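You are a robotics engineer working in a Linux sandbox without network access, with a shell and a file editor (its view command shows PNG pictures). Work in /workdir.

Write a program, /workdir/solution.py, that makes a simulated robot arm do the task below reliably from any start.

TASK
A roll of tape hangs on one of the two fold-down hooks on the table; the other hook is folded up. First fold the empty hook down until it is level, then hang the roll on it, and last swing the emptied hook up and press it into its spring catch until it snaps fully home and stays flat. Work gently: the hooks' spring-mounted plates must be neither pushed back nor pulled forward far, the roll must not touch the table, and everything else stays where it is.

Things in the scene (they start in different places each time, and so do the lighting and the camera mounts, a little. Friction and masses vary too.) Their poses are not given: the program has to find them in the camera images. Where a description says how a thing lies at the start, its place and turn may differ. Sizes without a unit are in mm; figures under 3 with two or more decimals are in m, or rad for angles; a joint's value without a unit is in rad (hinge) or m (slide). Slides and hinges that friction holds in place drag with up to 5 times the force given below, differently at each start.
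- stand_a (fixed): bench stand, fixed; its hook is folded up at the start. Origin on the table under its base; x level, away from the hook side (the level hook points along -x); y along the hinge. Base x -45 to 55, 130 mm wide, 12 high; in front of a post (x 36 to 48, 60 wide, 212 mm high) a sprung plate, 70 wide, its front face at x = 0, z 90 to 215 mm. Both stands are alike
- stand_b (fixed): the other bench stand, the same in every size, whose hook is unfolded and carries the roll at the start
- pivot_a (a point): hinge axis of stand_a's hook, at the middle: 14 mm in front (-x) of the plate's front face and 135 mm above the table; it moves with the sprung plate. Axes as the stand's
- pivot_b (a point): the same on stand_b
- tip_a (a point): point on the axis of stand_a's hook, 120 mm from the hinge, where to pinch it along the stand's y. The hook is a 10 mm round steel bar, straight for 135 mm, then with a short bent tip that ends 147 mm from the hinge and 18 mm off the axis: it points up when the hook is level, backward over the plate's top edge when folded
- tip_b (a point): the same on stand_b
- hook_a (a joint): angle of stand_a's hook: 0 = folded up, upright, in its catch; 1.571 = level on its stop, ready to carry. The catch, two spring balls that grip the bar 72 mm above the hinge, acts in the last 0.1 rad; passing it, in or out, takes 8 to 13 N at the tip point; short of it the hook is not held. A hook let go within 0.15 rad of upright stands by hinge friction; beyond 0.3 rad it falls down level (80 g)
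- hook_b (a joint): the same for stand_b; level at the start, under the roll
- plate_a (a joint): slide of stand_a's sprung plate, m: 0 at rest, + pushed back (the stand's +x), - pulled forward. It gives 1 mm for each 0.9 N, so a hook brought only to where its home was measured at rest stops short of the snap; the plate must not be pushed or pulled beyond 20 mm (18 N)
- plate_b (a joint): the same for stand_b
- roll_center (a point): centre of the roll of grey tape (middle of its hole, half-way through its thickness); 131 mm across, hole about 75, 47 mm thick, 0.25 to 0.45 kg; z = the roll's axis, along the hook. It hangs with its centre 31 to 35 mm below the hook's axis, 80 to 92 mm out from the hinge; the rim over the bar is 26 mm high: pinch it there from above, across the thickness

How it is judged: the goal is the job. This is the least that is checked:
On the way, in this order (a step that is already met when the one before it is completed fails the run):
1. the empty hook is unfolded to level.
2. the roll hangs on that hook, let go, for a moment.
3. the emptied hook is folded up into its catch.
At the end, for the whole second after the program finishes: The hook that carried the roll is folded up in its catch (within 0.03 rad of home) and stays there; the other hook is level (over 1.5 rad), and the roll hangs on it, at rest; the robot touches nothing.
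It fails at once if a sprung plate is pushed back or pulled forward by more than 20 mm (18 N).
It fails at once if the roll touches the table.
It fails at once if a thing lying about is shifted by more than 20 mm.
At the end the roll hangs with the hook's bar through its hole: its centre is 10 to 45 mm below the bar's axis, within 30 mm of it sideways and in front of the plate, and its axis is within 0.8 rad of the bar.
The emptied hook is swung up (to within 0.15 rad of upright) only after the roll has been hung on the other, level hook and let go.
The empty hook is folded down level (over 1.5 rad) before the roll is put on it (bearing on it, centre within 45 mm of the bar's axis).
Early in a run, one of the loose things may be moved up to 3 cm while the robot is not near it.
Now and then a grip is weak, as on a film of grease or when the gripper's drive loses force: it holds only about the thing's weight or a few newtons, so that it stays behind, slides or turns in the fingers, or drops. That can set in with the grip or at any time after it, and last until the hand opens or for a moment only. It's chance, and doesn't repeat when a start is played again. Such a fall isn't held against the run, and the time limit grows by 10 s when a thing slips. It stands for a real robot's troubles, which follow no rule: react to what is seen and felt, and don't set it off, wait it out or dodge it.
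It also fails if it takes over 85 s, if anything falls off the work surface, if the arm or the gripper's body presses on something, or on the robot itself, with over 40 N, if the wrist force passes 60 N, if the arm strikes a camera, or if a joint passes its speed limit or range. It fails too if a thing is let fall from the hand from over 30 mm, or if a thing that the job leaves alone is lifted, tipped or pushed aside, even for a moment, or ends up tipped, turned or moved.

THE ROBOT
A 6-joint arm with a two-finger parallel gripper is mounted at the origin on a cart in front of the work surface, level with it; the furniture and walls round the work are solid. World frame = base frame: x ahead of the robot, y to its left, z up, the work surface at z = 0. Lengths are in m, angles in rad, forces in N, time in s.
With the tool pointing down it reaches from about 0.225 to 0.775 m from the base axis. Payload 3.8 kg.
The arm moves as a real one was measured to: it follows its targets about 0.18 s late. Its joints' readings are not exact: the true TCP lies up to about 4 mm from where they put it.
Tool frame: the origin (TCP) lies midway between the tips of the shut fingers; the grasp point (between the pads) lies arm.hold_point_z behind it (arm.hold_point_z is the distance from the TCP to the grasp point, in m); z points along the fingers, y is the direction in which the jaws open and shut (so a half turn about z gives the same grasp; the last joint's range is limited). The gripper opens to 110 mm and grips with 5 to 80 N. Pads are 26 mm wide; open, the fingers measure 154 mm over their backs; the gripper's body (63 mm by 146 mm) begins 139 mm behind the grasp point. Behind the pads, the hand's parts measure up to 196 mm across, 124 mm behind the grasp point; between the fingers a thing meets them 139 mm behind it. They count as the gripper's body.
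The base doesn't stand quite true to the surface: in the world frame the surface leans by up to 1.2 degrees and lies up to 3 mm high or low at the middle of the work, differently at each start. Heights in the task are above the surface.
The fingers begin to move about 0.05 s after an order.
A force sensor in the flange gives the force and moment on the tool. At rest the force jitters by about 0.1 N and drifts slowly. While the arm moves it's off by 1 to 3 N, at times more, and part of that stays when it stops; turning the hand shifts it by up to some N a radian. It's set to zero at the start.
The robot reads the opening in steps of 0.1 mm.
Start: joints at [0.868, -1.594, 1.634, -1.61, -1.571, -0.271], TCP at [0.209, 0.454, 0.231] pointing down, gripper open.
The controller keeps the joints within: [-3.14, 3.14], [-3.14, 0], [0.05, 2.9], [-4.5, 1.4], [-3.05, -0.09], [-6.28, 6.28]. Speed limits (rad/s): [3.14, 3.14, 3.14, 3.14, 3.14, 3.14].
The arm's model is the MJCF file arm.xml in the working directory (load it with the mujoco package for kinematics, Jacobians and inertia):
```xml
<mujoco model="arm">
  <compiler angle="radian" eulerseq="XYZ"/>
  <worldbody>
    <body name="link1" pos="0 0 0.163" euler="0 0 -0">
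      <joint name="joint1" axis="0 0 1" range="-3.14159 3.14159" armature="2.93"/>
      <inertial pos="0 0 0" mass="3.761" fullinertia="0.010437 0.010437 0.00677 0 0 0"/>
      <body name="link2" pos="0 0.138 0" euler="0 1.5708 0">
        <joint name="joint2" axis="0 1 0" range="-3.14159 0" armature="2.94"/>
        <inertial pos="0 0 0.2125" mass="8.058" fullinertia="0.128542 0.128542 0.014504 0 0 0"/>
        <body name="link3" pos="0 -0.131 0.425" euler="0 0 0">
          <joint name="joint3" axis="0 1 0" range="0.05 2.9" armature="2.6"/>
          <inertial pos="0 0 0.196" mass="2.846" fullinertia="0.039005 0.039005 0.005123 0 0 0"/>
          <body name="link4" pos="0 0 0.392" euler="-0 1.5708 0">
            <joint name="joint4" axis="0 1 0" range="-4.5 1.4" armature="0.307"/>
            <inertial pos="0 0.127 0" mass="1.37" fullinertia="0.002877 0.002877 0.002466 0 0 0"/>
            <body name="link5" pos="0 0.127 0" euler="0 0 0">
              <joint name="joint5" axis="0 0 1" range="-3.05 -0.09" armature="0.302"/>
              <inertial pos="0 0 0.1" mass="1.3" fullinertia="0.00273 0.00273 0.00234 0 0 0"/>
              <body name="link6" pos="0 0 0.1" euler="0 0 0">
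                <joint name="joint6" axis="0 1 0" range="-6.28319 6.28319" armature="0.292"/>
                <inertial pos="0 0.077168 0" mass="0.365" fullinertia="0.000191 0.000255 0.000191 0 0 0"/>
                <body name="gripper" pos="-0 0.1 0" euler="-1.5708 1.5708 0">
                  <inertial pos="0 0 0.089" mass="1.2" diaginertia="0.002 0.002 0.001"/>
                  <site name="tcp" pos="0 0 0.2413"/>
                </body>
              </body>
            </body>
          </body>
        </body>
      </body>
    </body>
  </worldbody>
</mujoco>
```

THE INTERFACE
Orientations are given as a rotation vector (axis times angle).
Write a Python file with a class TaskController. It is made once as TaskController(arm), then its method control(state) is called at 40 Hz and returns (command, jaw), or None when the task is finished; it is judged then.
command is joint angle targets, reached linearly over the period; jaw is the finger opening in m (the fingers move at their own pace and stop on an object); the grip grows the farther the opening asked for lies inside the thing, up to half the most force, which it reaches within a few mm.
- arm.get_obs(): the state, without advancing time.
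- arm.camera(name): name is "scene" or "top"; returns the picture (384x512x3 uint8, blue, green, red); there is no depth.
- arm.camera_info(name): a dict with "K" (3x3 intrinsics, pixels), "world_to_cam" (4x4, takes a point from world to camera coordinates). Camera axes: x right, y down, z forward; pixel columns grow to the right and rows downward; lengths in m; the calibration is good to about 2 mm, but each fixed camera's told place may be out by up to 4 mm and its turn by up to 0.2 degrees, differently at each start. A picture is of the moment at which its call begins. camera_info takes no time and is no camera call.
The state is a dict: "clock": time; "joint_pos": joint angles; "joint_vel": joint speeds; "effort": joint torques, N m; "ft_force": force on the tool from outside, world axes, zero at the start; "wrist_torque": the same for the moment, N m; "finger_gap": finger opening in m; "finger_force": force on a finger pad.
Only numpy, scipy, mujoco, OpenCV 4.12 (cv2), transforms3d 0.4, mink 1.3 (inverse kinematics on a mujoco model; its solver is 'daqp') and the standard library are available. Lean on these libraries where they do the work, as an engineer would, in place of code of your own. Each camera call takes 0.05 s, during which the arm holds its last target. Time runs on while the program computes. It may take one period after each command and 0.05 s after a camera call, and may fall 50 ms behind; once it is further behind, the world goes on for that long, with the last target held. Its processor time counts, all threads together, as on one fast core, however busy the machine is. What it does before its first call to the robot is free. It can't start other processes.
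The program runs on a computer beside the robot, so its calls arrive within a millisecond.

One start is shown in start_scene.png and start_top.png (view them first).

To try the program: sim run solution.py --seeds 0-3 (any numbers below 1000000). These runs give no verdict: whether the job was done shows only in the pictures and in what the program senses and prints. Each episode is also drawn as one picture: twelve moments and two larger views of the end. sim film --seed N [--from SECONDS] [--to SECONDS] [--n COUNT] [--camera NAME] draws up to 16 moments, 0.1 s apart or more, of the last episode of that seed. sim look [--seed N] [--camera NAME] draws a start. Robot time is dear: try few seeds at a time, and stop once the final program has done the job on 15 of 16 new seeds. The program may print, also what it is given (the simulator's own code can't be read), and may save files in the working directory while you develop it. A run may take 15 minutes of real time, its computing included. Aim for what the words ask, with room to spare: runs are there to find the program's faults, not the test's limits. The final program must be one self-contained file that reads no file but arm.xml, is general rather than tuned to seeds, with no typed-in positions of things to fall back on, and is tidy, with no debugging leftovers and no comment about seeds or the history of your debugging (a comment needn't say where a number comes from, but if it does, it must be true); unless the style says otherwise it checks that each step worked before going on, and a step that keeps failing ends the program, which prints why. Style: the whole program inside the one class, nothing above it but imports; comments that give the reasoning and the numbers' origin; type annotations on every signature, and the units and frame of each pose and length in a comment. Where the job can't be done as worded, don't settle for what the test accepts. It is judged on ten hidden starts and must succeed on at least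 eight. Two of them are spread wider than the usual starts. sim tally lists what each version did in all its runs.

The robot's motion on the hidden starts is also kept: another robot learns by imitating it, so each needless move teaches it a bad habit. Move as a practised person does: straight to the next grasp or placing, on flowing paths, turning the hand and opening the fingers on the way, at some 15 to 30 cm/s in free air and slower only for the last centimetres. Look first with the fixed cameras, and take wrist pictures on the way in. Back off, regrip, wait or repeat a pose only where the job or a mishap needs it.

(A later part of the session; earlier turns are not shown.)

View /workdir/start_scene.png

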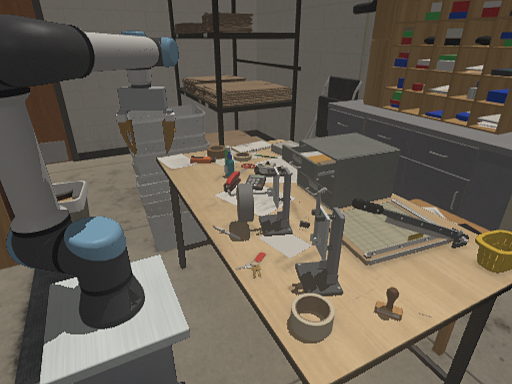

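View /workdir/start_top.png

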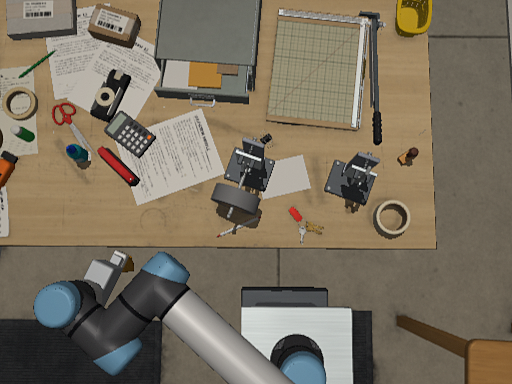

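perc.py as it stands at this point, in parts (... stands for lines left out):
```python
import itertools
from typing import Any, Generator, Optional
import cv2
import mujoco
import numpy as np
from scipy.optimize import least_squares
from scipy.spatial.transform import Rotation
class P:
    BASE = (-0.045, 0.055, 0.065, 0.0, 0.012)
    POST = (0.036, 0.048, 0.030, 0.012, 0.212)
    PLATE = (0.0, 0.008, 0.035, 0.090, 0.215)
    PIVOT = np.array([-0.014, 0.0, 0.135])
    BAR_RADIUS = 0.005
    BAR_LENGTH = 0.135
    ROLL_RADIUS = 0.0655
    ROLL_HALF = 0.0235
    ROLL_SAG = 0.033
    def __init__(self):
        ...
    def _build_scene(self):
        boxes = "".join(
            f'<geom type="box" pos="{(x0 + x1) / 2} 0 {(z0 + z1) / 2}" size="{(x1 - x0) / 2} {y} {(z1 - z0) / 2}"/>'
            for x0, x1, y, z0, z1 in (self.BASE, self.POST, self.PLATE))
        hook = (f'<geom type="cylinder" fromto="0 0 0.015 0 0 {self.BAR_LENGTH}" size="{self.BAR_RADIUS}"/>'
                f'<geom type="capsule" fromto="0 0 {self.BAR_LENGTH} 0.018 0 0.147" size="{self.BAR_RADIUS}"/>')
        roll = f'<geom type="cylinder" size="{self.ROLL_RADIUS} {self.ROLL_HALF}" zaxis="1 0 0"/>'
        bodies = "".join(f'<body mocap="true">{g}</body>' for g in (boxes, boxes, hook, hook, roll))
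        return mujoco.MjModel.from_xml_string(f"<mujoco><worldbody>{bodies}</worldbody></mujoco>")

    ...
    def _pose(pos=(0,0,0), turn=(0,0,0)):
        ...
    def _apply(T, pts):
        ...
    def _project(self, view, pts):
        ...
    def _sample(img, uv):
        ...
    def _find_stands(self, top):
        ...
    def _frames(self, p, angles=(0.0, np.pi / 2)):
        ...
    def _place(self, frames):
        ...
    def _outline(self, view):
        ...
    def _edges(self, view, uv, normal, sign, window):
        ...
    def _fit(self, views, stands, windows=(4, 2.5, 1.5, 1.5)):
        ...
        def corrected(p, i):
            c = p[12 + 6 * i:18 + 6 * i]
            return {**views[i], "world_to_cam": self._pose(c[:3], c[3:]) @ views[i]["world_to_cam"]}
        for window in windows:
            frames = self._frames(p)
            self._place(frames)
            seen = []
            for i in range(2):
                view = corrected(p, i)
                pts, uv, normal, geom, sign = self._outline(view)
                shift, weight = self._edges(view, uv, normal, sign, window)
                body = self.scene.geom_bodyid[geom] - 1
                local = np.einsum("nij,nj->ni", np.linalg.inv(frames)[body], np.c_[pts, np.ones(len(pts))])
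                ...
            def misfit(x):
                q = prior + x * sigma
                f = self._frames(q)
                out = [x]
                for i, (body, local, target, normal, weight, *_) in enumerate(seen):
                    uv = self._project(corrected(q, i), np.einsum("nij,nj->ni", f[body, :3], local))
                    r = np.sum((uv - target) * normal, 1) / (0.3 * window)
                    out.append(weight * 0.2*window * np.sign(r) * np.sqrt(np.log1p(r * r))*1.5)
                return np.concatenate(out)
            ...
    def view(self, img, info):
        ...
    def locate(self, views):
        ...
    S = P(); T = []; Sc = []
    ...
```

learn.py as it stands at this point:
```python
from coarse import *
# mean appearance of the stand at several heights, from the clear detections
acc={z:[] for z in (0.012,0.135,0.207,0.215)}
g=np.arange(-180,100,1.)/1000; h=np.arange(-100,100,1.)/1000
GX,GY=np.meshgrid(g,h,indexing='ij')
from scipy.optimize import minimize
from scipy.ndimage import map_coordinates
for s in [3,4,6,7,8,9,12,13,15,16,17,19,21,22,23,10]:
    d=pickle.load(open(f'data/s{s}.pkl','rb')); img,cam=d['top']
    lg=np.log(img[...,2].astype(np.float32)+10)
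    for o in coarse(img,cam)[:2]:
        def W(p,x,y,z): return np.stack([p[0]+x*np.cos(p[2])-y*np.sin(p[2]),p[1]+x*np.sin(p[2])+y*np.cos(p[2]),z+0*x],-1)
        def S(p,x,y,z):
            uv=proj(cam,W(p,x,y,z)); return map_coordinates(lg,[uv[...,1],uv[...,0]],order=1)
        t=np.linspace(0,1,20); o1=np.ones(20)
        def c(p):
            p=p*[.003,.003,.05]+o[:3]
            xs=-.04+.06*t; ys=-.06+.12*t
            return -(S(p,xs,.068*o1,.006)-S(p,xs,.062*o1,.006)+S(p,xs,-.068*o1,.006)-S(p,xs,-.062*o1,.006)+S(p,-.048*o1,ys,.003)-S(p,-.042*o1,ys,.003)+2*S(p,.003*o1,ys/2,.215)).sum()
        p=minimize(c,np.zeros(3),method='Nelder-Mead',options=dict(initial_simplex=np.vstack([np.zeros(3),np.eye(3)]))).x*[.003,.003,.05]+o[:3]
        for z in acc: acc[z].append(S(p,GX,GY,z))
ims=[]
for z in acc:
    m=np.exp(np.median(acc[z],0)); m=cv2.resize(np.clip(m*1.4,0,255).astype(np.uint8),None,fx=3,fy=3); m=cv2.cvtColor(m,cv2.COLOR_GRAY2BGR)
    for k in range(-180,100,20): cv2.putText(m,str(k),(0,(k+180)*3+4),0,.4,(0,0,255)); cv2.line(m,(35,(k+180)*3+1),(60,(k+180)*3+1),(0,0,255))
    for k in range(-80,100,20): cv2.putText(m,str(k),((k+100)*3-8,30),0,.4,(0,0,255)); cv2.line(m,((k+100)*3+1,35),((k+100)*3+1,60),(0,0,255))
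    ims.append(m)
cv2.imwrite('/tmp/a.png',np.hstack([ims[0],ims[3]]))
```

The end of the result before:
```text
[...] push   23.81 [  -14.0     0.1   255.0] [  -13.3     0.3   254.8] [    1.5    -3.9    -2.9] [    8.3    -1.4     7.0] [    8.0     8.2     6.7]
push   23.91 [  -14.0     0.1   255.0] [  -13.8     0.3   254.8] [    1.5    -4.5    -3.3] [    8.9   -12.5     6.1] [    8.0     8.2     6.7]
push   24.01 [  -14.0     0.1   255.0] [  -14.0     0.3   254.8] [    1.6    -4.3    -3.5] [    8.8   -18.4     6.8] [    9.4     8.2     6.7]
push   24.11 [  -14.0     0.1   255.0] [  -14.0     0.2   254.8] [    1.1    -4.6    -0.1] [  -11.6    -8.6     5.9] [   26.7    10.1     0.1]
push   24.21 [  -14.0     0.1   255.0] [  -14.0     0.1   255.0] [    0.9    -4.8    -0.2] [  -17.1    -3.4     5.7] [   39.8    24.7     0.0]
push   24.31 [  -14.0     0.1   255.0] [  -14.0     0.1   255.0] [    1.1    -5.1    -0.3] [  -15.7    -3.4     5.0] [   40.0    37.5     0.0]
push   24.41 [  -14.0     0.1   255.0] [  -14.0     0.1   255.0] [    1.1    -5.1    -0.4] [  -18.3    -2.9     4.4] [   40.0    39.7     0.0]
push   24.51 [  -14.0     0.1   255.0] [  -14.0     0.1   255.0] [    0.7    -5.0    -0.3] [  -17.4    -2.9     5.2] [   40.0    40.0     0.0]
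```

```bash
cd /workdir; cat > solution.py <<'E'
import itertools
from typing import Any, Generator, Optional, Sequence

import cv2
import mink
import mujoco
import numpy as np
from scipy.optimize import least_squares
from scipy.spatial.transform import Rotation


class TaskController:
    """Folds the empty hook down, hangs the roll on it and folds the emptied hook into its catch.

    Units are m, rad, N and s unless a comment says otherwise.  Frames:
      world  the arm's base frame;
      table  the world frame lifted and tilted on to the fitted work surface;
      stand  as in the task: origin under the base, level hook along -x, hinge along y.
    A "pose" of the hand is [x, y, z, yaw, pitch, jaw]: the grasp point in the table frame, the
    heading of the hand (the jaws open across it), its lean about the jaw axis, and the opening.
    The job is one generator that yields a command per period; its steps are sub-generators.
    """

    class Failure(Exception):
        """A step that cannot be done; the message says why."""

    Steps = Generator[tuple[np.ndarray, float], None, Any]
    View = dict[str, np.ndarray]

    PERIOD = 0.025
    TRIES = 4
    A, B = 0, 1  # the stand that receives the roll, and the one that gives it
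    HOOK_BODY, ROLL_BODY = 2, 4  # bodies of the scene model: two stands, two hooks, the roll

    # Stand frame, from the task.  Boxes are (x0, x1, half width, z0, z1).
    BASE = (-0.045, 0.055, 0.065, 0.0, 0.012)
    POST = (0.036, 0.048, 0.030, 0.012, 0.212)
    PLATE = (0.0, 0.008, 0.035, 0.090, 0.215)  # its thickness is measured in the top picture
    PIVOT = np.array([-0.014, 0.0, 0.135])
    BAR_RADIUS, BAR_LENGTH = 0.005, 0.135
    BENT_TIP = (0.018, 0.0, 0.147)  # end of the upright hook, from the pivot
    PINCH_RADIUS = 0.120
    LEVEL = np.pi / 2
    PLATE_RATE = 900.0  # N/m
    ROLL_RADIUS, HOLE_RADIUS, ROLL_HALF = 0.0655, 0.0375, 0.0235
    ROLL_SAG = 0.033  # centre of the hanging roll below the bar's axis

    # Heights of the grasp point above the table; the fingertips are 19 mm lower.
    RIM_HEIGHT = 0.165  # tips 6 mm above the bar, which leaves 20 mm of rim between the pads
    CARRY_HEIGHT = 0.210  # bar and bent tip pass through the middle of the hole
    TRAVEL_HEIGHT = 0.255  # tips 20 mm above the plates
    HANG_OUT = 0.080  # from the hinge, where the roll is hung: the fingers clear plate and tip

    # Openings.  The pads are soft: the grip grows with how far the order lies inside the thing.
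    BAR_OPEN, BAR_GRIP = 0.036, 0.007
    ROLL_OPEN, ROLL_GRIP = 0.067, 0.042

    SPEED, ACCEL = 0.28, 0.8  # m/s and m/s^2 in free air
    TURN_ARM = 0.17  # m of path that a radian of turning counts for: 1.6 rad/s at most
    LEVER = 0.29  # wrist moment over sideways force at the pads, measured against a hook

    def __init__(self, arm: Any) -> None:
        cv2.setNumThreads(1)
        self.arm = arm
        self.model = mujoco.MjModel.from_xml_path("arm.xml")
        self.data = mujoco.MjData(self.model)
        self.ik = mink.Configuration(self.model)
        self.ik_task = mink.FrameTask("tcp", "site", position_cost=1.0, orientation_cost=0.3)
        self.ik_limits = [mink.ConfigurationLimit(self.model)]
        self.scene = self._build_scene()
        self.scene_data = mujoco.MjData(self.scene)
        self.script = self._job()

    def control(self, state: dict[str, Any]) -> Optional[tuple[np.ndarray, float]]:
        self.state = state
        try:
            return next(self.script, None)
        except self.Failure as why:
            print(f"Stopped at {state['clock']:.1f} s: {why}")
            return None

    # ------------------------------------------------------------------ the job

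    def _job(self) -> Steps:
        self._survey()
        self._start_arm()
        yield from self._unfold()
        yield from self._move_roll()
        yield from self._fold()
        print(f"Done at {self.state['clock']:.1f} s.")

    def _unfold(self) -> Steps:
        """Pull hook A out of its catch and lead it down on to its stop."""
        # The upright bar enters between the open fingers from the front.
        grip = self._hook_pose(self.A, 0.0, self.BAR_OPEN)
        front = grip + self._shift(self.A, -0.075, 0.0, 0.012)
        yield from self._travel(self._route([self.pose, front, grip], [0.05]))
        for _ in range(self.TRIES):
            if (yield from self._pinch_bar(self.A)) and (yield from self._swing_down()):
                self.hook_angle[self.A] = self.LEVEL
                yield from self._open(self.BAR_OPEN)
                return
            yield from self._return_to_hook(self.A)
        raise self.Failure("the empty hook could not be folded down")

    def _move_roll(self) -> Steps:
        """Take the roll off hook B and hang it on hook A."""
        for _ in range(self.TRIES):
            stand = self._find_roll()
            if stand == self.A:
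                return
            if (yield from self._pinch_roll()) and (yield from self._carry_roll()):
                yield from self._open(self.ROLL_OPEN - 0.005)
                self.carrier, self.roll_out = self.A, self.HANG_OUT
                return
            yield from self._open(self.ROLL_OPEN)
            yield from self._stand_back()
        raise self.Failure("the roll could not be moved over")

    def _fold(self) -> Steps:
        """Swing hook B up and press it home."""
        yield from self._travel(self._hop(self._hook_pose(self.B, self.LEVEL, self.BAR_OPEN)))
        for _ in range(self.TRIES):
            if (yield from self._pinch_bar(self.B)) and (yield from self._swing_up()):
                yield from self._open(self.BAR_OPEN)
                clear = self.pose + self._shift(self.B, -0.04, 0.0, 0.03)
                yield from self._travel(self._route([self.pose, clear], []))
                yield from self._hold(0.2)
                return
            yield from self._return_to_hook(self.B)
        raise self.Failure("the emptied hook would not stay in its catch")

    # ------------------------------------------------------------------ hooks

    def _hook_pose(self, stand: int, angle: float, jaw: float) -> np.ndarray:
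        """Hand pose at the tip point of a hook that stands at the given angle."""
        x, _, z = self.PIVOT + self.PINCH_RADIUS * np.array([-np.sin(angle), 0.0, np.cos(angle)])
        # Near the catch the hand turns with the hook, so that the pads' twisting friction helps
        # it through instead of loading the plate.  Farther down the bar pivots between the pads.
        return self._at(stand, x, z, jaw, pitch=-0.3 * np.tanh(angle / 0.3))

    def _pinch_bar(self, stand: int) -> Steps:
        """Close on the bar, centring the hand on it by touch.  True if the bar is held."""
        side = self._shift(stand, 0.0, 1.0, 0.0)
        yield from self._hold(0.1)
        self._zero()
        pose = self.pose.copy()
        while pose[5] > self.BAR_GRIP:
            pose[5] = max(self.BAR_GRIP, pose[5] - 0.040 * self.PERIOD)
            yield from self._send(pose)
            push, slack = self._felt(stand)[1], self.state["finger_gap"] - 2 * self.BAR_RADIUS
            if abs(push) > 1.0 and slack > 0.001:
                step = np.sign(push) * slack / 2 * side
                self.stands[:, :2] += step[:2]
                start = pose.copy()
                start[5] = self.state["finger_gap"]
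                pose += step
                pose[5] = self.BAR_GRIP
                for share in np.linspace(0.0, 1.0, 12):
                    order = pose.copy()
                    order[5] = start[5] + (pose[5] - start[5]) * share ** 2
                    yield from self._send(order)
                break
        yield from self._hold(0.2)
        return self._holding(2 * self.BAR_RADIUS)

    def _arc(self, stand: int, start: float, end: float) -> np.ndarray:
        """Timed hand poses along a hook's arc: slow in the catch and just above the stop."""
        angles = np.linspace(start, end, 200)
        path = np.array([self._hook_pose(stand, a, self.BAR_GRIP) for a in angles])
        if end > start:
            caps = np.interp(angles, [0.15, 0.4, 1.25, 1.52], [0.04, 0.17, 0.17, 0.025])
        else:
            caps = np.interp(angles, [0.08, 0.5], [0.025, 0.17])
        return self._timed(path + (self.pose - path[0]), caps, 0.0)

    def _comply(self, stand: int, give: np.ndarray, angle: float) -> None:
        """Add to give (a pose offset) what relieves the hinge sideways and the plate lengthwise."""
        force = self._felt(stand)
        along = (force[0] - np.clip(force[0], -3.0, 3.0)) * np.sin(angle) ** 2 * (angle > 0.5)
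        give += self._shift(stand, 0.002 * along, 0.0004 * force[1], 0.0) * self.PERIOD

    def _arc_angle(self, stand: int) -> float:
        """Where the hand really is on the hook's arc."""
        x, _, z = self._in_stand(stand, self._hand()[0]) - self.PIVOT
        return float(np.arctan2(-x, z))

    def _swing_down(self) -> Steps:
        """Lead the pinched hook A down until its stop is felt.  True if it was."""
        give, lifts = np.zeros(6), []
        for pose in self._arc(self.A, self.hook_angle[self.A], self.LEVEL + 0.2):
            yield from self._send(pose + give)
            angle, force = self._arc_angle(self.A), self._felt(self.A)
            if not self._holding(2 * self.BAR_RADIUS) or abs(force[0]) > 16.0:
                return False
            self._comply(self.A, give, angle)
            lifts.append(force[2])
            if angle > self.LEVEL - 0.12 and force[2] - np.median(lifts[-16:]) > 3.0:
                self.pose[2] = self._hand()[0][2]
                return True
        return False

    def _swing_up(self) -> Steps:
        """Swing the pinched hook B up, press until it snaps, and check that the catch holds."""
        give, touch, peak = np.zeros(6), None, 0.0
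        for pose in self._arc(self.B, self.hook_angle[self.B], -0.22):
            yield from self._send(pose + give)
            angle, push = self._arc_angle(self.B), -self._felt(self.B)[0]
            if not self._holding(2 * self.BAR_RADIUS):
                return False
            self._comply(self.B, give, angle)
            if angle > 0.2 or (push < 3.5 and touch is None):
                continue
            seat = -angle * self.PINCH_RADIUS - push / self.PLATE_RATE
            touch = seat if touch is None else touch
            peak = max(peak, push)
            if push > 14.5 or (seat - touch > 0.006 and push < peak - 0.5):
                break
        yield from self._hold(0.1)
        here = self._arc_angle(self.B)
        push = -self._felt(self.B)[0]
        back = (push + 6.0) / self.PLATE_RATE
        start = self.pose.copy()
        start[:3] = self._hand()[0]
        pull = 0.0
        path = self._timed(self._route([start, start + self._shift(self.B, -back, 0.0, 0.0)], []), 0.04)
        for pose in [*path, *[path[-1]] * 12]:
            yield from self._send(pose)
            if self._felt(self.B)[0] > 4.0:
                self.pose[:3] = self._hand()[0]
                return True
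        return False

    def _return_to_hook(self, stand: int) -> Steps:
        """After a lost grip: let go, see where the hook is now and go to its tip point."""
        yield from self._open(self.BAR_OPEN)
        raise self.Failure("hook lost")

    # ------------------------------------------------------------------ roll

    def _roll_pose(self, stand: int, out: float, height: float, jaw: float) -> np.ndarray:
        """Hand pose over a level hook, out m from the hinge, with the jaws opening along it."""
        return self._at(stand, self.PIVOT[0] - out, height, jaw, turn=np.pi / 2)

    def _pinch_roll(self) -> Steps:
        """Come down over the rim and close on it.  True if the roll is held."""
        grip = self._roll_pose(self.B, self.roll_out, self.RIM_HEIGHT, self.ROLL_OPEN)
        if not (yield from self._travel(self._hop(grip), feel=True)):
            if self._hand()[0][2] > self.RIM_HEIGHT + 0.011:
                return False
            self.pose[2] = self._hand()[0][2] + 0.003
        pose = self.pose.copy()
        while pose[5] > self.ROLL_GRIP:
            pose[5] = max(self.ROLL_GRIP, pose[5] - 0.050 * self.PERIOD)
            yield from self._send(pose)
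        yield from self._hold(0.15)
        return self._holding(2 * self.ROLL_HALF)

    def _carry_roll(self) -> Steps:
        """Lift the roll off B, thread it on to A and lower it until the bar bears it."""
        self._zero()
        rise = self.pose[2] - self.RIM_HEIGHT
        path = self._roll_route(rise)
        ends = np.minimum(np.linalg.norm(path[:, :2] - path[0, :2], axis=1),
                          np.linalg.norm(path[:, :2] - path[-1, :2], axis=1))
        caps = np.interp(ends, [0.10, 0.16], [0.15, self.SPEED])
        lowering = np.linalg.norm(path[:, :2] - path[-1, :2], axis=1) < 0.012
        above = path[:, 2] - self.RIM_HEIGHT - rise
        caps[lowering] = np.interp(above[lowering], [0.008, 0.04], [0.022, 0.10])
        lifts = []
        for pose in self._timed(path, caps):
            yield from self._send(pose)
            if not self._holding(2 * self.ROLL_HALF):
                return False
            lifts.append(self._felt(self.A)[2])
            hand = self._hand()[0]
            over = np.linalg.norm(hand[:2] - path[-1, :2]) < 0.02
            if over and hand[2] < self.CARRY_HEIGHT + rise - 0.012 and lifts[-1] - np.median(lifts[-14:]) > 3.0:
                self.pose[:3] = hand
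                return True
        return False

    def _roll_route(self, rise: float) -> np.ndarray:
        """The shortest way from hook B on to hook A on which the roll stays clear of both stands."""
        bar = np.linspace((0.0, 0.0, 0.0), (-self.BAR_LENGTH, 0.0, 0.0), 12)
        tip = np.linspace(bar[-1], (-self.BENT_TIP[2], 0.0, self.BENT_TIP[0]), 3)
        plate = list(itertools.product((0.0, 0.048), (-0.035, 0.035), (0.10, 0.145, 0.19)))
        local = np.vstack([self.PIVOT + bar, self.PIVOT + tip, plate])
        solid = np.vstack([self._apply(self._frame((x, y, 0.0), (0.0, 0.0, yaw)), local)
                           for x, y, yaw in self.stands])
        height, jaw = self.CARRY_HEIGHT + rise, self.ROLL_GRIP
        lifted = self.pose.copy()
        lifted[2] = height
        best = (np.inf, None)
        for out_b, out_a in itertools.product((0.215, 0.24, 0.275), repeat=2):
            path = self._route([self.pose, lifted,
                                self._roll_pose(self.B, out_b, height, jaw),
                                self._roll_pose(self.A, out_a, height, jaw),
                                self._roll_pose(self.A, self.HANG_OUT, height, jaw),
                                self._roll_pose(self.A, self.HANG_OUT, self.RIM_HEIGHT + rise - 0.015, jaw)],
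                               [0.022, out_b - 0.17, out_a - 0.17, 0.022])
            aloft = path[path[:, 2] > height - 1e-4][::3]
            axis = np.stack([np.sin(aloft[:, 3]), -np.cos(aloft[:, 3]), 0 * aloft[:, 3]], 1)
            centre = aloft[:, :3] - (0.0, 0.0, self.RIM_HEIGHT + rise - self.PIVOT[2] + self.ROLL_SAG)
            offset = solid - centre[:, None]
            along = np.einsum("ijk,ik->ij", offset, axis)
            radius = np.sqrt(np.maximum(np.sum(offset ** 2, 2) - along ** 2, 0.0))
            radial = np.maximum(radius - self.ROLL_RADIUS, self.HOLE_RADIUS - radius)
            gap = np.hypot(np.maximum(radial, 0.0), np.maximum(abs(along) - self.ROLL_HALF, 0.0))
            clearance = gap.min() - self.BAR_RADIUS
            reach = np.hypot(aloft[:, 0], aloft[:, 1]).min()
            cost = out_a + out_b + 30 * max(0.0, 0.017 - clearance) + 3 * max(0.0, 0.235 - reach)
            if cost < best[0]:
                best = (cost, path)
                self.note = (out_b, out_a, clearance, reach)
        return best[1]

    def _stand_back(self) -> Steps:
        raise self.Failure("roll lost")
        yield

    # ------------------------------------------------------------------ motion and touch

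    def _start_arm(self) -> None:
        """Take over the arm's present pose as the ordered one."""
        self.ik.update(self.state["joint_pos"])
        point, tool = self._hand()
        # Of the two equal ways to point down, keep the one that the hand is nearer to.
        self.down = self._frame(turn=(np.pi, 0.0, 0.0) if tool[0, 0] > 0 else (0.0, np.pi, 0.0))
        heading = tool @ self.down[0, :3]
        self.pose = np.array([*point, np.arctan2(heading[1], heading[0]), 0.0, 0.110])
        self._zero()

    def _at(self, stand: int, x: float, z: float, jaw: float,
            turn: float = 0.0, pitch: float = 0.0) -> np.ndarray:
        """Hand pose with the grasp point at (x, 0, z) in a stand's frame, turned from its heading."""
        x0, y0, yaw = self.stands[stand]
        return np.array([x0, y0, 0.0, yaw + turn, pitch, jaw]) + self._shift(stand, x, 0.0, z)

    def _shift(self, stand: int, x: float, y: float, z: float) -> np.ndarray:
        """Pose offset (table frame) for a move along a stand's axes."""
        c, s = np.cos(self.stands[stand, 2]), np.sin(self.stands[stand, 2])
        return np.array([c * x - s * y, s * x + c * y, z, 0.0, 0.0, 0.0])

    def _in_stand(self, stand: int, point: np.ndarray) -> np.ndarray:
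        """A point of the table frame in a stand's frame."""
        x, y, yaw = self.stands[stand]
        return (point - (x, y, 0.0)) @ self._frame(turn=(0.0, 0.0, yaw))[:3, :3]

    def _hand(self) -> tuple[np.ndarray, np.ndarray]:
        """Measured grasp point (table frame) and the tool's rotation matrix (world frame)."""
        self.data.qpos[:] = self.state["joint_pos"]
        mujoco.mj_kinematics(self.model, self.data)
        tool = self.data.site_xmat[0].reshape(3, 3).copy()
        point = self.data.site_xpos[0] - self.arm.hold_point_z * tool[:, 2]
        return (point - self.table[:3, 3]) @ self.table[:3, :3], tool

    def _zero(self) -> None:
        """Take the present wrist readings as no load: they shift with every move and turn."""
        self.rest = (self.state["ft_force"].copy(), self.state["wrist_torque"].copy())

    def _felt(self, stand: int) -> np.ndarray:
        """Force on the fingers since the last zeroing, along a stand's axes.

        Across the fingers it is taken from the moment, which is far less noisy than the force.
        """
        axis = self._hand()[1][:, 2]
        force, moment = self.state["ft_force"] - self.rest[0], self.state["wrist_torque"] - self.rest[1]
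        total = np.cross(moment, axis) / self.LEVER + (force @ axis) * axis
        return total @ self._frame(turn=(0.0, 0.0, self.stands[stand, 2]))[:3, :3]

    def _holding(self, width: float) -> bool:
        """Is a thing of this width still between the pads?"""
        return self.state["finger_force"] > 1.0 or self.state["finger_gap"] > width - 0.0015

    def _send(self, pose: np.ndarray) -> Steps:
        """Order one hand pose for one period."""
        self.pose = pose.copy()
        tcp = (self.table @ self._frame(pose[:3], (0.0, 0.0, pose[3])) @ self._frame(turn=(0.0, pose[4], 0.0))
               @ self.down @ self._frame((0.0, 0.0, self.arm.hold_point_z)))
        self.ik_task.set_target(mink.SE3.from_matrix(tcp))
        for _ in range(2):
            step = mink.solve_ik(self.ik, [self.ik_task], 1.0, "daqp", 1e-8, limits=self.ik_limits)
            self.ik.integrate_inplace(step, 1.0)
        yield self.ik.q.copy(), float(pose[5])

    def _hold(self, seconds: float) -> Steps:
        for _ in range(round(seconds / self.PERIOD)):
            yield from self._send(self.pose)

    def _open(self, jaw: float) -> Steps:
        """Let go, and wait only until the pads are off the thing."""
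        self.pose[5] = jaw
        yield from self._hold(0.15)

    @staticmethod
    def _route(poses: Sequence[np.ndarray], cuts: Sequence[float]) -> np.ndarray:
        """Dense path through the poses, each corner rounded from cuts[i] m before to as far after it."""
        pieces, start = [], poses[0]
        t = np.linspace(0.0, 1.0, 30, endpoint=False)[:, None]
        for before, corner, after, cut in zip(poses, poses[1:], poses[2:], cuts):
            back = np.linalg.norm((before - corner)[:3]) + 1e-9
            ahead = np.linalg.norm((after - corner)[:3]) + 1e-9
            entry = corner + (before - corner) * min(cut / back, 1.0 if before is poses[0] else 0.5)
            leave = corner + (after - corner) * min(cut / ahead, 1.0 if after is poses[-1] else 0.5)
            pieces += [start + t * (entry - start), (1 - t) ** 2 * entry + 2 * t * (1 - t) * corner + t ** 2 * leave]
            start = leave
        return np.vstack([*pieces, start + t * (poses[-1] - start), poses[-1]])

    def _hop(self, goal: np.ndarray) -> np.ndarray:
        """Path straight up out of one grasp, over the stands and straight down into the next."""
        up, over = self.pose.copy(), goal.copy()
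        up[2] = over[2] = self.TRAVEL_HEIGHT
        return self._route([self.pose, up, over, goal], [0.065, 0.055])

    def _timed(self, path: np.ndarray, caps: np.ndarray | float, turn_arm: float = TURN_ARM) -> np.ndarray:
        """One pose per period along a path, from rest to rest, within the speed caps (m/s)."""
        steps = np.diff(path[:, :5] * (1.0, 1.0, 1.0, turn_arm, turn_arm), axis=0)
        lengths = np.linalg.norm(steps, axis=1)
        keep = np.r_[True, lengths > 1e-7]
        if keep.sum() < 3:
            return path[-1:]
        path, caps = path[keep], np.broadcast_to(caps, keep.shape)[keep]
        steps, lengths = steps[keep[1:]], lengths[keep[1:]]
        bend = np.linalg.norm(np.diff(steps / lengths[:, None], axis=0), axis=1) * 2 / (lengths[1:] + lengths[:-1])
        square = np.minimum(caps ** 2, np.r_[0.0, self.ACCEL / (bend + 1e-6), 0.0])
        # Speed squared may change by 2 a ds: a running minimum forwards, then backwards.
        ramp = 2 * self.ACCEL * np.r_[0.0, np.cumsum(lengths)]
        square = np.minimum.accumulate(square - ramp) + ramp
        square = np.minimum.accumulate((square + ramp)[::-1])[::-1] - ramp
        speed = np.sqrt(np.maximum(square, 0.0))
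        times = np.r_[0.0, np.cumsum(2 * lengths / (speed[1:] + speed[:-1]))]
        ticks = np.arange(1, np.ceil(times[-1] / self.PERIOD) + 1) * self.PERIOD
        return np.stack([np.interp(ticks, times, column) for column in path.T], 1)

    def _travel(self, path: np.ndarray, feel: bool = False) -> Steps:
        """Follow a path, easing off over its last centimetres.  False if the fingers ran into something."""
        left = np.linalg.norm(path[:, :3] - path[-1, :3], axis=1)
        poses = self._timed(path, np.minimum(self.SPEED, 0.04 + 3.0 * left))
        lifts = []
        for pose in [*poses, *[poses[-1]] * 4]:
            yield from self._send(pose)
            lifts.append(self.state["ft_force"][2])
            if feel and lifts[-1] - np.median(lifts[-10:]) > 6.0:
                self.pose[:3] = self._hand()[0]
                return False
        return True

    # ------------------------------------------------------------------ vision

    @staticmethod
    def _frame(place: Sequence[float] = (0.0, 0.0, 0.0), turn: Sequence[float] = (0.0, 0.0, 0.0)) -> np.ndarray:
        """4x4 transform from a place and a rotation vector."""
        frame = np.eye(4)
        frame[:3, :3] = cv2.Rodrigues(np.array(turn, float))[0]
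        frame[:3, 3] = place
        return frame

    @staticmethod
    def _apply(frame: np.ndarray, points: np.ndarray) -> np.ndarray:
        return points @ frame[:3, :3].T + frame[:3, 3]

    def _project(self, view: View, points: np.ndarray) -> np.ndarray:
        """Pixels (column, row) of world points."""
        rays = self._apply(view["world_to_cam"], points) @ view["K"].T
        return rays[..., :2] / rays[..., 2:]

    def _look(self) -> list[View]:
        """Top and scene pictures with their calibration."""
        pictures = {name: self.arm.camera(name).astype(np.float32) for name in ("top", "scene")}
        # The root of the relative brightness makes edges alike in any light and in shadow.
        return [{**self.arm.camera_info(name), "picture": picture, "tone": np.sqrt(picture / picture.mean())}
                for name, picture in pictures.items()]

    def _build_scene(self) -> mujoco.MjModel:
        """Solid model of the stands, hooks and roll, for their outlines and for what hides what."""
        stand = "".join(f'<geom type="box" pos="{(x0 + x1) / 2} 0 {(z0 + z1) / 2}" '
                        f'size="{(x1 - x0) / 2} {half} {(z1 - z0) / 2}"/>'
                        for x0, x1, half, z0, z1 in (self.BASE, self.POST, self.PLATE))
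        hook = f'<geom type="cylinder" fromto="0 0 0.015 0 0 {self.BAR_LENGTH}" size="{self.BAR_RADIUS}"/>'
        roll = f'<geom type="cylinder" zaxis="1 0 0" size="{self.ROLL_RADIUS} {self.ROLL_HALF}"/>'
        bodies = "".join(f'<body mocap="true">{geoms}</body>' for geoms in (stand, stand, hook, hook, roll))
        return mujoco.MjModel.from_xml_string(f"<mujoco><worldbody>{bodies}</worldbody></mujoco>")

    def _bodies(self, table: np.ndarray, stands: np.ndarray, angles: Sequence[float],
                carrier: int, out: float) -> np.ndarray:
        """World frames of the model's bodies, with the roll out m from the carrier's hinge."""
        bases = [table @ self._frame((x, y, 0.0), (0.0, 0.0, yaw)) for x, y, yaw in stands]
        hooks = [base @ self._frame(self.PIVOT, (0.0, -angle, 0.0)) for base, angle in zip(bases, angles)]
        return np.array([*bases, *hooks, bases[carrier] @ self._frame(self.PIVOT - (out, 0.0, self.ROLL_SAG))])

    def _box_edges(self, geom: int, eye: np.ndarray) -> list[tuple]:
        """Outline of a box seen from eye, as (points, tangent, inward, sign) in its own frame."""
        size, axes, edges = self.scene.geom_size[geom], np.eye(3), []
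        for (i, j), si, sj in itertools.product(((0, 1), (0, 2), (1, 2)), (1, -1), (1, -1)):
            k = 3 - i - j
            seen_i, seen_j = si * eye[i] > size[i], sj * eye[j] > size[j]
            lit = geom % 3 == 2 and j == 2 and sj == 1  # the plate's top face shines
            if size[k] > 0.01 and (lit or seen_i != seen_j):
                along = np.linspace(-1.0, 1.0, int(size[k] / 0.003))[:, None] * (size[k] - 0.005)
                edges.append((si * size[i] * axes[i] + sj * size[j] * axes[j] + along * axes[k], axes[k],
                              -si * axes[i] if seen_j else -sj * axes[j],
                              1 if lit else -1 if geom % 3 == 0 else 0))  # the base is darker than the table
        return edges

    def _cylinder_edges(self, geom: int, eye: np.ndarray) -> list[tuple]:
        """Outline of a cylinder seen from eye, as (points, tangent, inward, sign) in its own frame."""
        (radius, half, _), axis, edges = self.scene.geom_size[geom], np.array([0.0, 0.0, 1.0]), []
        along = np.linspace(-1.0, 1.0, int(half / 0.003))[:, None] * (half - 0.004) * axis
        graze = np.arccos(radius / max(radius, np.hypot(eye[0], eye[1])))
        for angle in np.arctan2(eye[1], eye[0]) + np.array([graze, -graze]):
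            normal = np.array([np.cos(angle), np.sin(angle), 0.0])
            edges.append((radius * normal + along, axis, -normal, 0))
        if radius > self.BAR_RADIUS:
            angles = np.linspace(0.0, 2 * np.pi, 60, endpoint=False)
            normals = np.stack([np.cos(angles), np.sin(angles), 0 * angles], 1)
            for end in (1, -1):
                face_seen = end * eye[2] > half
                rim = normals[(normals @ eye > radius) != face_seen]
                edges.append((radius * rim + end * half * axis, np.cross(axis, rim),
                              -rim if face_seen else -end * axis, 0))
        return edges

    def _match(self, view: View, frames: np.ndarray, bodies: Sequence[int], window: float) -> View:
        """Find the picture's edges within window pixels of the visible outline of some bodies.

        Per outline point: its body, world point, pixel normal, found pixel and a weight of 0 to 1.
        """
        model, data = self.scene, self.scene_data
        data.mocap_pos[:] = frames[:, :3, 3]
        data.mocap_quat[:] = Rotation.from_matrix(frames[:, :3, :3]).as_quat(scalar_first=True)
        mujoco.mj_kinematics(model, data)
        eye, rows = np.linalg.inv(view["world_to_cam"])[:3, 3], []
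        for geom in np.flatnonzero(np.isin(model.geom_bodyid - 1, bodies)):
            turn, centre = data.geom_xmat[geom].reshape(3, 3), data.geom_xpos[geom]
            outline = self._box_edges if model.geom_type[geom] == mujoco.mjtGeom.mjGEOM_BOX else self._cylinder_edges
            for points, tangent, inward, sign in outline(geom, (eye - centre) @ turn):
                ones = np.ones((len(points), 1))
                rows.append(np.hstack([points @ turn.T + centre, ones * tangent @ turn.T,
                                       ones * inward @ turn.T, ones * (geom, sign)]))
        points, tangent, inward, geoms, sign = np.split(np.vstack(rows), [3, 6, 9, 10], axis=1)
        geoms = geoms[:, 0].astype(int)

        # A point is visible if the ray to a spot 1 mm inside the outline meets its own solid first.
        rays = points + 0.001 * inward - eye
        rays /= np.linalg.norm(rays, axis=1, keepdims=True)
        hit = np.zeros(len(rays), np.int32)
        mujoco.mj_multiRay(model, data, eye, rays.ravel(), None, True, -1, hit,
                           np.zeros(len(rays)), None, len(rays), 10.0)

        pixels = self._project(view, points)
        along = self._project(view, points + 0.001 * tangent) - pixels
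        normal = along[:, ::-1] * (1, -1) / (np.linalg.norm(along, axis=1, keepdims=True) + 1e-9)
        normal *= np.sign(np.sum((self._project(view, points + 0.001 * inward) - pixels) * normal, 1, keepdims=True))

        # Tone profiles across the outline in quarter pixels; an edge is the rise over 1.5 pixels.
        shifts = np.arange(-window - 0.75, window + 0.76, 0.25)
        grid = (pixels[:, None] + shifts[:, None] * normal[:, None]).astype(np.float32)
        profile = cv2.remap(view["tone"], grid, None, cv2.INTER_LINEAR, borderMode=cv2.BORDER_REPLICATE)
        rise, shifts = profile[:, 6:] - profile[:, :-6], shifts[3:-3]
        strength = np.where(sign == 0, np.sqrt(np.mean(rise ** 2, 2)), sign * rise.mean(2))
        crest = np.zeros_like(strength)
        crest[:, 1:-1] = strength[:, 1:-1] * (strength[:, 1:-1] >= np.maximum(strength[:, :-2], strength[:, 2:]))
        best = np.argmax(crest * (1 - 0.4 * (shifts / window) ** 2), 1)  # nearer edges are preferred
        weight = np.clip(crest[np.arange(len(best)), best] / 0.08 - 0.2, 0.0, 1.0) * (hit == geoms)
        return {"body": model.geom_bodyid[geoms] - 1, "point": points, "normal": normal,
                "pixel": pixels + shifts[best, None] * normal, "weight": weight, "shift": shifts[best]}

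    def _detect_stands(self, top: View) -> np.ndarray:
        """Rough (x, y, yaw) of both stands, world frame, from the top picture."""
        # Cues: pairs of stand-frame points (mm) of which the first is the brighter, measured on
        # top pictures and mirrored in y.  The red channel parts the stands best from the wood.
        cues = [[((4, y, 215), (20, y - 5, 212)) for y in (14, 22, 29)],  # plate's top, gap behind
                [((4, y, 215), (-6, y - 5, 215)) for y in (14, 22, 29)],  # plate's top, in front of it
                [((41, y, 212), (28, y - 3, 212)) for y in (12, 22)],  # post's top, gap
                [((x, 73, 10), (x, 58, 12)) for x in (-22, -8, 6, 20, 33)],  # table, base's side
                [((-53, y, 6), (-38, y, 12)) for y in (10, 25, 40)],  # table, base's front
                [((-35, 53, 13), (-23, 53, 12)), ((-35, 53, 13), (-35, 41, 12)),
                 ((45, 53, 13), (33, 53, 12))]]  # bolt, base
        red = np.log(top["picture"][..., 2] + 10.0)

        # Every thin bright spot over the table within reach is tried as part of a plate's top.
        rows, columns = np.nonzero(cv2.morphologyEx(red, cv2.MORPH_TOPHAT, np.ones((5, 5), np.uint8)) > 0.25)
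        camera = np.linalg.inv(top["world_to_cam"])
        rays = np.stack([columns, rows, np.ones_like(rows)], 1) @ np.linalg.inv(top["K"]).T @ camera[:3, :3].T
        spots = (camera[:2, 3] + rays[:, :2] * (self.PLATE[4] - camera[2, 3]) / rays[:, 2:]) @ (1, 1j)
        spots = spots[(spots.real > 0.25) & (abs(spots) < 0.92)]
        turns = np.exp(1j * np.radians(np.arange(-88, 89, 4)))[:, None]
        origin = spots[:, None, None] - turns * np.array([0.004 + 0.02j, 0.004 - 0.02j])
        turn, origin = np.broadcast_to(turns, origin.shape).ravel(), origin.ravel()
        score = np.zeros(len(origin))
        for pairs, keep in zip(cues, (20000, 8000, 4000, 2000, 2000, 2000)):
            points = np.reshape(pairs, (-1, 3)) / 1000
            points = np.vstack([points, points * (1, -1, 1)])
            flat = origin + turn * (points[:, :2] @ (1, 1j))[:, None]
            pixels = self._project(top, np.stack([flat.real, flat.imag, points[:, 2:] + 0 * flat.real], -1))
            pixels = np.clip(np.rint(pixels).astype(int), 0, np.array(red.shape[::-1]) - 1)
            values = red[pixels[..., 1], pixels[..., 0]]
            score += np.tanh((values[0::2] - values[1::2]) / 0.4).mean(0)
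            best = np.argsort(-score)[:keep]
            origin, turn, score = origin[best], turn[best], score[best]
        second = int(np.argmax(abs(origin - origin[0]) > 0.11))  # bases cannot overlap
        if second == 0 or score[second] < 3.7:  # of 6; clutter scores up to about 3.5
            raise self.Failure("two stands were not found in the top picture")
        return np.array([(origin[i].real, origin[i].imag, np.angle(turn[i])) for i in (0, second)])

    def _fit(self, views: list[View], bodies: Sequence[int], windows: Sequence[float]) -> None:
        """Fit stands, table, roll and the cameras' mounting errors to the edges in both pictures."""
        # Unknowns: both stands (x, y, yaw), the roll's distance from the hinge, the table's height
        # and lean, and each camera's shift and turn.  The spreads are about half the task's bounds.
        prior = np.r_[self.stands.ravel(), self.roll_out, np.zeros(15)]
        spread = np.r_[[0.05, 0.05, 0.5] * 2, 0.01, 0.002, 0.009, 0.009, ([0.002] * 3 + [0.0018] * 3) * 2]
        middle = np.r_[self.stands[:, :2].mean(0), 0.0]

        def adopt(scaled: np.ndarray) -> np.ndarray:
            values = prior + scaled * spread
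            self.stands, self.roll_out = values[:6].reshape(2, 3), values[6]
            self.table = self._frame(middle + (0.0, 0.0, values[7]), (*values[8:10], 0.0)) @ self._frame(-middle)
            self.camera_errors = [self._frame(e[:3], e[3:]) for e in values[10:].reshape(2, 6)]
            return self._bodies(self.table, self.stands, self.hook_angle, self.carrier, self.roll_out)

        def misfit(scaled: np.ndarray, matches: list[dict], frames: np.ndarray, window: float) -> np.ndarray:
            moves, terms = adopt(scaled) @ np.linalg.inv(frames), [scaled]
            for view, match in zip(self._corrected(views), matches):
                move = moves[match["body"]]
                points = np.einsum("nij,nj->ni", move[:, :3, :3], match["point"]) + move[:, :3, 3]
                miss = np.sum((self._project(view, points) - match["pixel"]) * match["normal"], 1)
                scale = 0.3 * window  # Cauchy loss: edges of clutter and shadows count for little
                terms.append(match["weight"] * scale * np.sign(miss) * np.sqrt(np.log1p((miss / scale) ** 2)))
            return np.concatenate(terms)

        scaled = np.zeros(len(prior))
        for window in windows:
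            frames = adopt(scaled)
            matches = [self._match(view, frames, bodies, window) for view in self._corrected(views)]
            scaled = least_squares(misfit, scaled, args=(matches, frames, window), max_nfev=3).x
        adopt(scaled)
        self.seen_stands = self.stands.copy()

    def _corrected(self, views: list[View]) -> list[View]:
        return [{**view, "world_to_cam": error @ view["world_to_cam"]}
                for view, error in zip(views, self.camera_errors)]

    def _evidence(self, views: list[View], body: int, angles: Sequence[float], carrier: int, out: float) -> float:
        """Share of a body's outline that both pictures confirm, for one guess of hooks and roll."""
        frames = self._bodies(self.table, self.seen_stands, angles, carrier, out)
        matches = [self._match(view, frames, [body], 1.25) for view in self._corrected(views)]
        return float(np.mean([np.mean(m["weight"] * (1 - 0.4 * m["shift"] ** 2)) for m in matches]))

    def _scan_roll(self, views: list[View], stands: Sequence[int], outs: np.ndarray) -> tuple[float, int, float]:
        """Best (evidence, stand, distance from the hinge) for the hanging roll."""
        return max((self._evidence(views, self.ROLL_BODY, self.hook_angle, stand, out), stand, out)
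                   for stand in stands for out in outs)

    def _survey(self) -> None:
        """Locate the table, both stands and the roll, and tell the stands apart."""
        views = self._look()
        self.stands = self._detect_stands(views[0])
        # Until the roll is found it is left out of the way, far in front.
        self.hook_angle, self.carrier, self.roll_out = [0.0, 0.0], self.B, 5.0
        self._fit(views, (self.A, self.B), (4.0, 2.5))
        evidence, stand, self.roll_out = self._scan_roll(views, (0, 1), np.arange(0.074, 0.099, 0.003))
        self.note = evidence
        if evidence < 0.25:
            raise self.Failure("the roll was not found on either hook")
        self.stands = self.stands[[1 - stand, stand]]
        self.hook_angle[self.B] = self.LEVEL
        self._fit(views, range(5), (2.5, 1.5, 1.5))

    def _find_roll(self) -> int:
        """Look again for the roll, which may have been moved, and return the stand it hangs on."""
        evidence, self.carrier, self.roll_out = self._scan_roll(self._look(), (self.B,), np.arange(0.046, 0.121, 0.002))
        self.note = (evidence, self.roll_out)
        return self.carrier
E
cat > devtail.py <<'E'


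import pickle, hashlib, sys
_Base = TaskController
class TaskController(_Base):
    def __init__(self, arm):
        super().__init__(arm); self.log=[]; self.looks=[]; self.notes=[]
    def __setattr__(self,k,v):
        if k=='note': self.notes.append(v)
        object.__setattr__(self,k,v)
    def _look(self):
        v=super()._look()
        self.looks.append(dict(t=self.state['clock'],q=self.state['joint_pos'],views=[(x['picture'].astype(np.uint8),dict(K=x['K'],world_to_cam=x['world_to_cam'])) for x in v]))
        return v
    def control(self,s):
        out=super().control(s)
        if out is not None:
            g=self.script; names=[]
            while g is not None and hasattr(g,'gi_code'): names.append(g.gi_code.co_name); g=g.gi_yieldfrom
            self.log.append(dict(tag='/'.join(n[1:] for n in names[1:-1]),t=s['clock'],cmd=self.pose.copy(),pos=self._hand()[0],f=s['ft_force'],m=s['wrist_torque'],gap=s['finger_gap'],ff=s['finger_force'],felt=[self._felt(0),self._felt(1)],q=s['joint_pos']))
        if out is None or s['clock']>84:
            k=hashlib.md5(self.looks[0]['views'][0][1]['world_to_cam'].tobytes()).hexdigest()[:8]
            pickle.dump(dict(log=self.log,looks=self.looks,notes=self.notes,stands=self.stands,seen=self.seen_stands,table=self.table,cam=self.camera_errors),open(f'logs/{k}.pkl','wb'))
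            print('KEY',k); return None
        return out
E
cat > dev.sh <<'E'
cat solution.py devtail.py ${2:-} > dev.py
sim run dev.py --seeds $1 > /tmp/out.txt; grep -v -e KEY -e printed: /tmp/out.txt | sed 's/(forces smoothed[^)]*)//'
awk '/^seed/{s=$2;sub(":","",s)} /KEY/{print s,$2}' /tmp/out.txt | while read s k; do mv logs/$k.pkl logs/r$s.pkl; done
E
cat > show.py <<'E'
import pickle,numpy as np,sys
np.set_printoptions(linewidth=200,formatter={'float':lambda x:f'{x:6.1f}'})
d=pickle.load(open(f'logs/r{sys.argv[1]}.pkl','rb')); t0,t1,n=float(sys.argv[2]),float(sys.argv[3]),int(sys.argv[4])
print(d['notes'])
for i,l in enumerate(d['log']):
    if i%n or not t0<=l['t']<=t1: continue
    k=int(sys.argv[5]) if len(sys.argv)>5 else int(l['tag'].startswith('fold') or 'pinch_roll' in l['tag'])
    x,y,a=d['seen'][k];R=np.array([[np.cos(a),np.sin(a),0],[-np.sin(a),np.cos(a),0],[0,0,1]]);o=np.array([x,y,0])
    print(f"{l['tag'][-16:]:16}{l['t']:6.2f}",R@(l['cmd'][:3]-o)*1000,R@(l['pos']-o)*1000,R@l['f'],l['felt'][k],np.array([l['cmd'][5]*1000,l['gap']*1000,l['ff']]))
E
cat > offline.py <<'E'
import pickle,glob,time,numpy as np
from solution import TaskController
np.set_printoptions(precision=3,suppress=True,linewidth=200)
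class Arm:
    hold_point_z=0.0189
    def camera(s,n): return s.d[n][0]
    def camera_info(s,n): return s.d[n][1]
if __name__=='__main__':
  for s in range(24):
    a=Arm(); a.d=pickle.load(open(f'data/s{s}.pkl','rb')); c=TaskController(a); t=time.process_time()
    c._survey(); t1=time.process_time(); e=c.note; r=c.roll_out; c._find_roll(); t2=time.process_time(); e2=c.note
    c.pose=c._roll_pose(1,c.roll_out,c.RIM_HEIGHT,.04); c._roll_route(0)
    print(s,np.array([t1-t,t2-t1,time.process_time()-t2]),c.stands.ravel(),np.array([e,r,*e2]),np.array(c.note))
E
OMP_NUM_THREADS=1 OPENBLAS_NUM_THREADS=1 python offline.py
```

```text
0 [0.696 0.057 0.003] [ 0.594  0.332 -0.268  0.572  0.138  0.756] [0.758 0.083 0.836 0.084] [0.24  0.24  0.02  0.382]
1 [0.462 0.056 0.003] [ 0.529 -0.06   0.694  0.521  0.292  0.108] [0.815 0.091 0.909 0.09 ] [0.215 0.24  0.02  0.314]
2 [0.503 0.062 0.003] [ 0.482  0.201 -0.043  0.587  0.013 -0.552] [0.889 0.086 0.898 0.086] [ 0.215  0.215 -0.005  0.341]
3 [0.529 0.065 0.003] [ 0.542 -0.028 -0.15   0.535  0.165 -0.256] [0.778 0.09  0.84  0.09 ] [0.215 0.215 0.021 0.319]
4 [0.757 0.057 0.003] [ 0.621  0.326  0.086  0.595 -0.062 -0.237] [0.9   0.086 0.886 0.086] [0.215 0.215 0.021 0.376]
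5 [0.454 0.058 0.004] [ 0.55  -0.132 -0.435  0.552  0.405 -0.509] [0.782 0.083 0.872 0.082] [0.24  0.215 0.021 0.341]
6 [0.417 0.058 0.003] [ 0.492  0.365  0.37   0.59  -0.068  0.097] [0.814 0.09  0.886 0.09 ] [0.215 0.215 0.021 0.333]
7 [0.455 0.049 0.003] [ 0.47  -0.121 -0.425  0.53   0.252  0.238] [0.839 0.087 0.863 0.088] [0.215 0.215 0.021 0.269]
8 [0.603 0.066 0.003] [ 0.486  0.308  0.194  0.545 -0.164 -0.417] [0.827 0.088 0.862 0.088] [0.215 0.215 0.021 0.312]
9 [0.461 0.056 0.004] [0.603 0.068 0.066 0.552 0.362 0.812] [0.859 0.088 0.901 0.088] [0.215 0.24  0.021 0.375]
10 [0.346 0.058 0.003] [ 0.567  0.355 -0.449  0.58  -0.067  0.161] [0.76  0.083 0.822 0.084] [0.215 0.24  0.021 0.351]
11 [0.525 0.056 0.004] [ 0.576  0.286 -0.475  0.575  0.106 -0.293] [0.817 0.086 0.842 0.086] [0.215 0.24  0.021 0.408]
12 [0.526 0.052 0.004] [ 0.512 -0.162 -0.195  0.521  0.268 -0.201] [0.862 0.085 0.904 0.084] [0.215 0.215 0.021 0.29 ]
13 [0.353 0.054 0.003] [ 0.581  0.01  -0.52   0.55   0.352 -0.104] [0.881 0.083 0.866 0.084] [0.24  0.215 0.021 0.403]
14 [0.427 0.049 0.003] [ 0.549 -0.002  0.473  0.526  0.376  0.458] [0.805 0.086 0.807 0.086] [0.215 0.24  0.021 0.322]
15 [0.387 0.058 0.003] [ 0.625  0.263 -0.182  0.605  0.027 -0.055] [0.874 0.084 0.882 0.084] [0.215 0.215 0.021 0.387]
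16 [0.602 0.057 0.003] [ 0.573 -0.031 -0.09   0.543  0.398  0.277] [0.879 0.085 0.88  0.086] [0.215 0.215 0.021 0.344]
17 [0.408 0.065 0.003] [ 0.511  0.201 -0.527  0.584 -0.002  0.163] [0.83  0.091 0.853 0.09 ] [0.24  0.24  0.021 0.326]
18 [0.473 0.06  0.004] [ 0.623 -0.04  -0.296  0.618  0.335 -0.241] [0.838 0.09  0.894 0.09 ] [0.215 0.215 0.021 0.408]
19 [0.551 0.059 0.004] [ 0.549  0.013 -0.206  0.591  0.348  0.363] [0.839 0.085 0.876 0.084] [0.215 0.215 0.021 0.343]
20 [0.421 0.05  0.003] [ 0.538  0.009 -0.155  0.539  0.182  0.177] [0.795 0.088 0.849 0.088] [0.215 0.215 0.021 0.322]
21 [0.381 0.052 0.003] [ 0.54   0.228 -0.249  0.602  0.013 -0.345] [0.891 0.086 0.892 0.086] [0.215 0.275 0.02  0.377]
22 [0.496 0.051 0.003] [ 0.583 -0.006 -0.133  0.556  0.165 -0.229] [0.822 0.087 0.852 0.086] [0.215 0.215 0.017 0.357]
23 [0.651 0.048 0.003] [ 0.51   0.297 -0.365  0.586  0.02  -0.431] [0.899 0.088 0.918 0.088] [0.215 0.275 0.019 0.391]
```

```bash
cd /workdir; python - <<'E'
s=open('solution.py').read()
a=s.index('    def _roll_route'); b=s.index('    def _stand_back')
s=s[:a]+'''    def _roll_route(self, rise: float) -> np.ndarray:
        """The shortest way from hook B on to hook A on which the roll stays clear of both stands.

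        The roll is drawn off, taken across and threaded on.  Where the stands crowd each other it
        swings out farther, goes over the hooks, or keeps to one side within its hole's play.
        """
        bar = np.linspace((0.0, 0.0, 0.0), (-self.BAR_LENGTH, 0.0, 0.0), 14)
        tip = np.linspace(bar[-1], (-self.BENT_TIP[2], 0.0, self.BENT_TIP[0]), 3)
        corners = list(itertools.product((0.0, 0.048), (-0.035, 0.035), (0.10, 0.14, 0.18, 0.215)))
        local = np.vstack([self.PIVOT + bar, self.PIVOT + tip, corners])
        solid = np.vstack([self._apply(self._frame((x, y, 0.0), (0.0, 0.0, yaw)), local)
                           for x, y, yaw in self.stands])
        height, jaw = self.CARRY_HEIGHT + rise, self.ROLL_GRIP
        lifted = self.pose.copy()
        lifted[2] = height
        hang = [self._roll_pose(self.A, self.HANG_OUT, z, jaw) for z in (height, self.RIM_HEIGHT + rise - 0.015)]
        apart = 0.012 * np.sign(self._in_stand(self.B, hang[0][:3])[1])
        outs, routes = (0.215, 0.24, 0.275, 0.192), []
        for side, lift in itertools.product((0.0, apart), (0.0, 0.05, 0.11)):
            for out_b, out_a in itertools.product(outs, outs):
                off = self._roll_pose(self.B, out_b, height, jaw) + self._shift(self.B, 0.0, -side, 0.0)
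                on = self._roll_pose(self.A, out_a, height, jaw) + self._shift(self.A, 0.0, side, 0.0)
                over = [pose + self._shift(self.A, 0.0, 0.0, lift) for pose in (off, on) if lift]
                path = self._route([self.pose, lifted, off, *over, on, *hang],
                                   [0.022, out_b - 0.17, *[0.06] * len(over), out_a - 0.17, 0.022])
                aloft = path[path[:, 2] > height - 1e-4][::3]
                clearance = self._clearance(aloft - self._shift(self.A, 0.0, 0.0, rise), solid)
                reach = np.hypot(aloft[:, 0], aloft[:, 1]).min()
                length = np.linalg.norm(np.diff(path[:, :3], axis=0), axis=1).sum()
                # 18 mm of room is twice the worst error of cameras and arm together.
                want = 50 * max(0.0, 0.018 - clearance) + 5 * max(0.0, 0.235 - reach)
                routes.append((want, length, path, (side,lift,out_b,out_a,clearance,reach)))
            if min(route[0] for route in routes) == 0.0:
                break
        best = min(routes, key=lambda r: r[0]+r[1])
        self.note = best[3]
        return best[2]

    def _clearance(self, poses: np.ndarray, solid: np.ndarray) -> float:
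        """Least distance between the roll, held by its rim at these poses, and bars through the points."""
        axis = np.stack([np.sin(poses[:, 3]), -np.cos(poses[:, 3]), 0 * poses[:, 3]], 1)
        centre = poses[:, :3] - (0.0, 0.0, self.RIM_HEIGHT - self.PIVOT[2] + self.ROLL_SAG)
        offset = solid - centre[:, None]
        along = np.einsum("ijk,ik->ij", offset, axis)
        radius = np.sqrt(np.maximum(np.sum(offset ** 2, 2) - along ** 2, 0.0))
        radial = np.maximum(radius - self.ROLL_RADIUS, self.HOLE_RADIUS - radius)
        gaps = np.hypot(np.maximum(radial, 0.0), np.maximum(abs(along) - self.ROLL_HALF, 0.0))
        return float(gaps.min()) - self.BAR_RADIUS

'''+s[b:]
open('solution.py','w').write(s)
E
OMP_NUM_THREADS=1 OPENBLAS_NUM_THREADS=1 python offline.py | cut -c1-22,105-; bash dev.sh 7
```

```text
0 [0.569 0.05  0.006]  0.24  0.24  0.02  0.382]
1 [0.392 0.056 0.007]  0.215 0.24  0.02  0.314]
2 [0.428 0.05  0.047]  0.192 0.192 0.009 0.355]
3 [0.603 0.044 0.006]  0.215 0.215 0.021 0.319]
4 [0.409 0.057 0.007]  0.192 0.192 0.021 0.396]
5 [0.458 0.063 0.007]  0.24  0.192 0.02  0.36 ]
6 [0.379 0.061 0.007]  0.192 0.192 0.02  0.356]
7 [0.659 0.057 0.007]  0.192 0.192 0.02  0.287]
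8 [0.456 0.058 0.007]  0.192 0.215 0.021 0.322]
9 [0.429 0.051 0.007]  0.24  0.019 0.377]
10 [0.373 0.057 0.007]  0.215 0.24  0.021 0.351]
11 [0.666 0.057 0.007]  0.192 0.24  0.02  0.417]
12 [0.517 0.058 0.007]  0.215 0.192 0.021 0.306]
13 [0.391 0.063 0.008]  0.24  0.192 0.021 0.415]
14 [0.457 0.053 0.007]  0.192 0.24  0.021 0.328]
15 [0.368 0.056 0.006]  0.192 0.215 0.02  0.403]
16 [0.512 0.056 0.007]  0.192 0.192 0.021 0.366]
17 [0.394 0.058 0.007]  0.24  0.24  0.021 0.326]
18 [0.481 0.053 0.006]  0.215 0.192 0.018 0.426]
19 [0.409 0.06  0.007]  0.192 0.215 0.021 0.345]
20 [0.388 0.058 0.007]  0.215 0.192 0.021 0.336]
21 [0.413 0.067 0.008]  0.275 0.24  0.021 0.362]
22 [0.507 0.049 0.006]  0.24  0.192 0.021 0.364]
23 [0.512 0.052 0.006]  0.215 0.275 0.019 0.391]
seed 7: ran (23.92 s, 0.47 s of it while the program computed)
  peaks : {'wrist_N': 10.7, 'joint_speed': 0.49}
    Done at 22.6 s.
seed 7 drawn, picture: /workdir/pics/film_28_7.png
1 run
```

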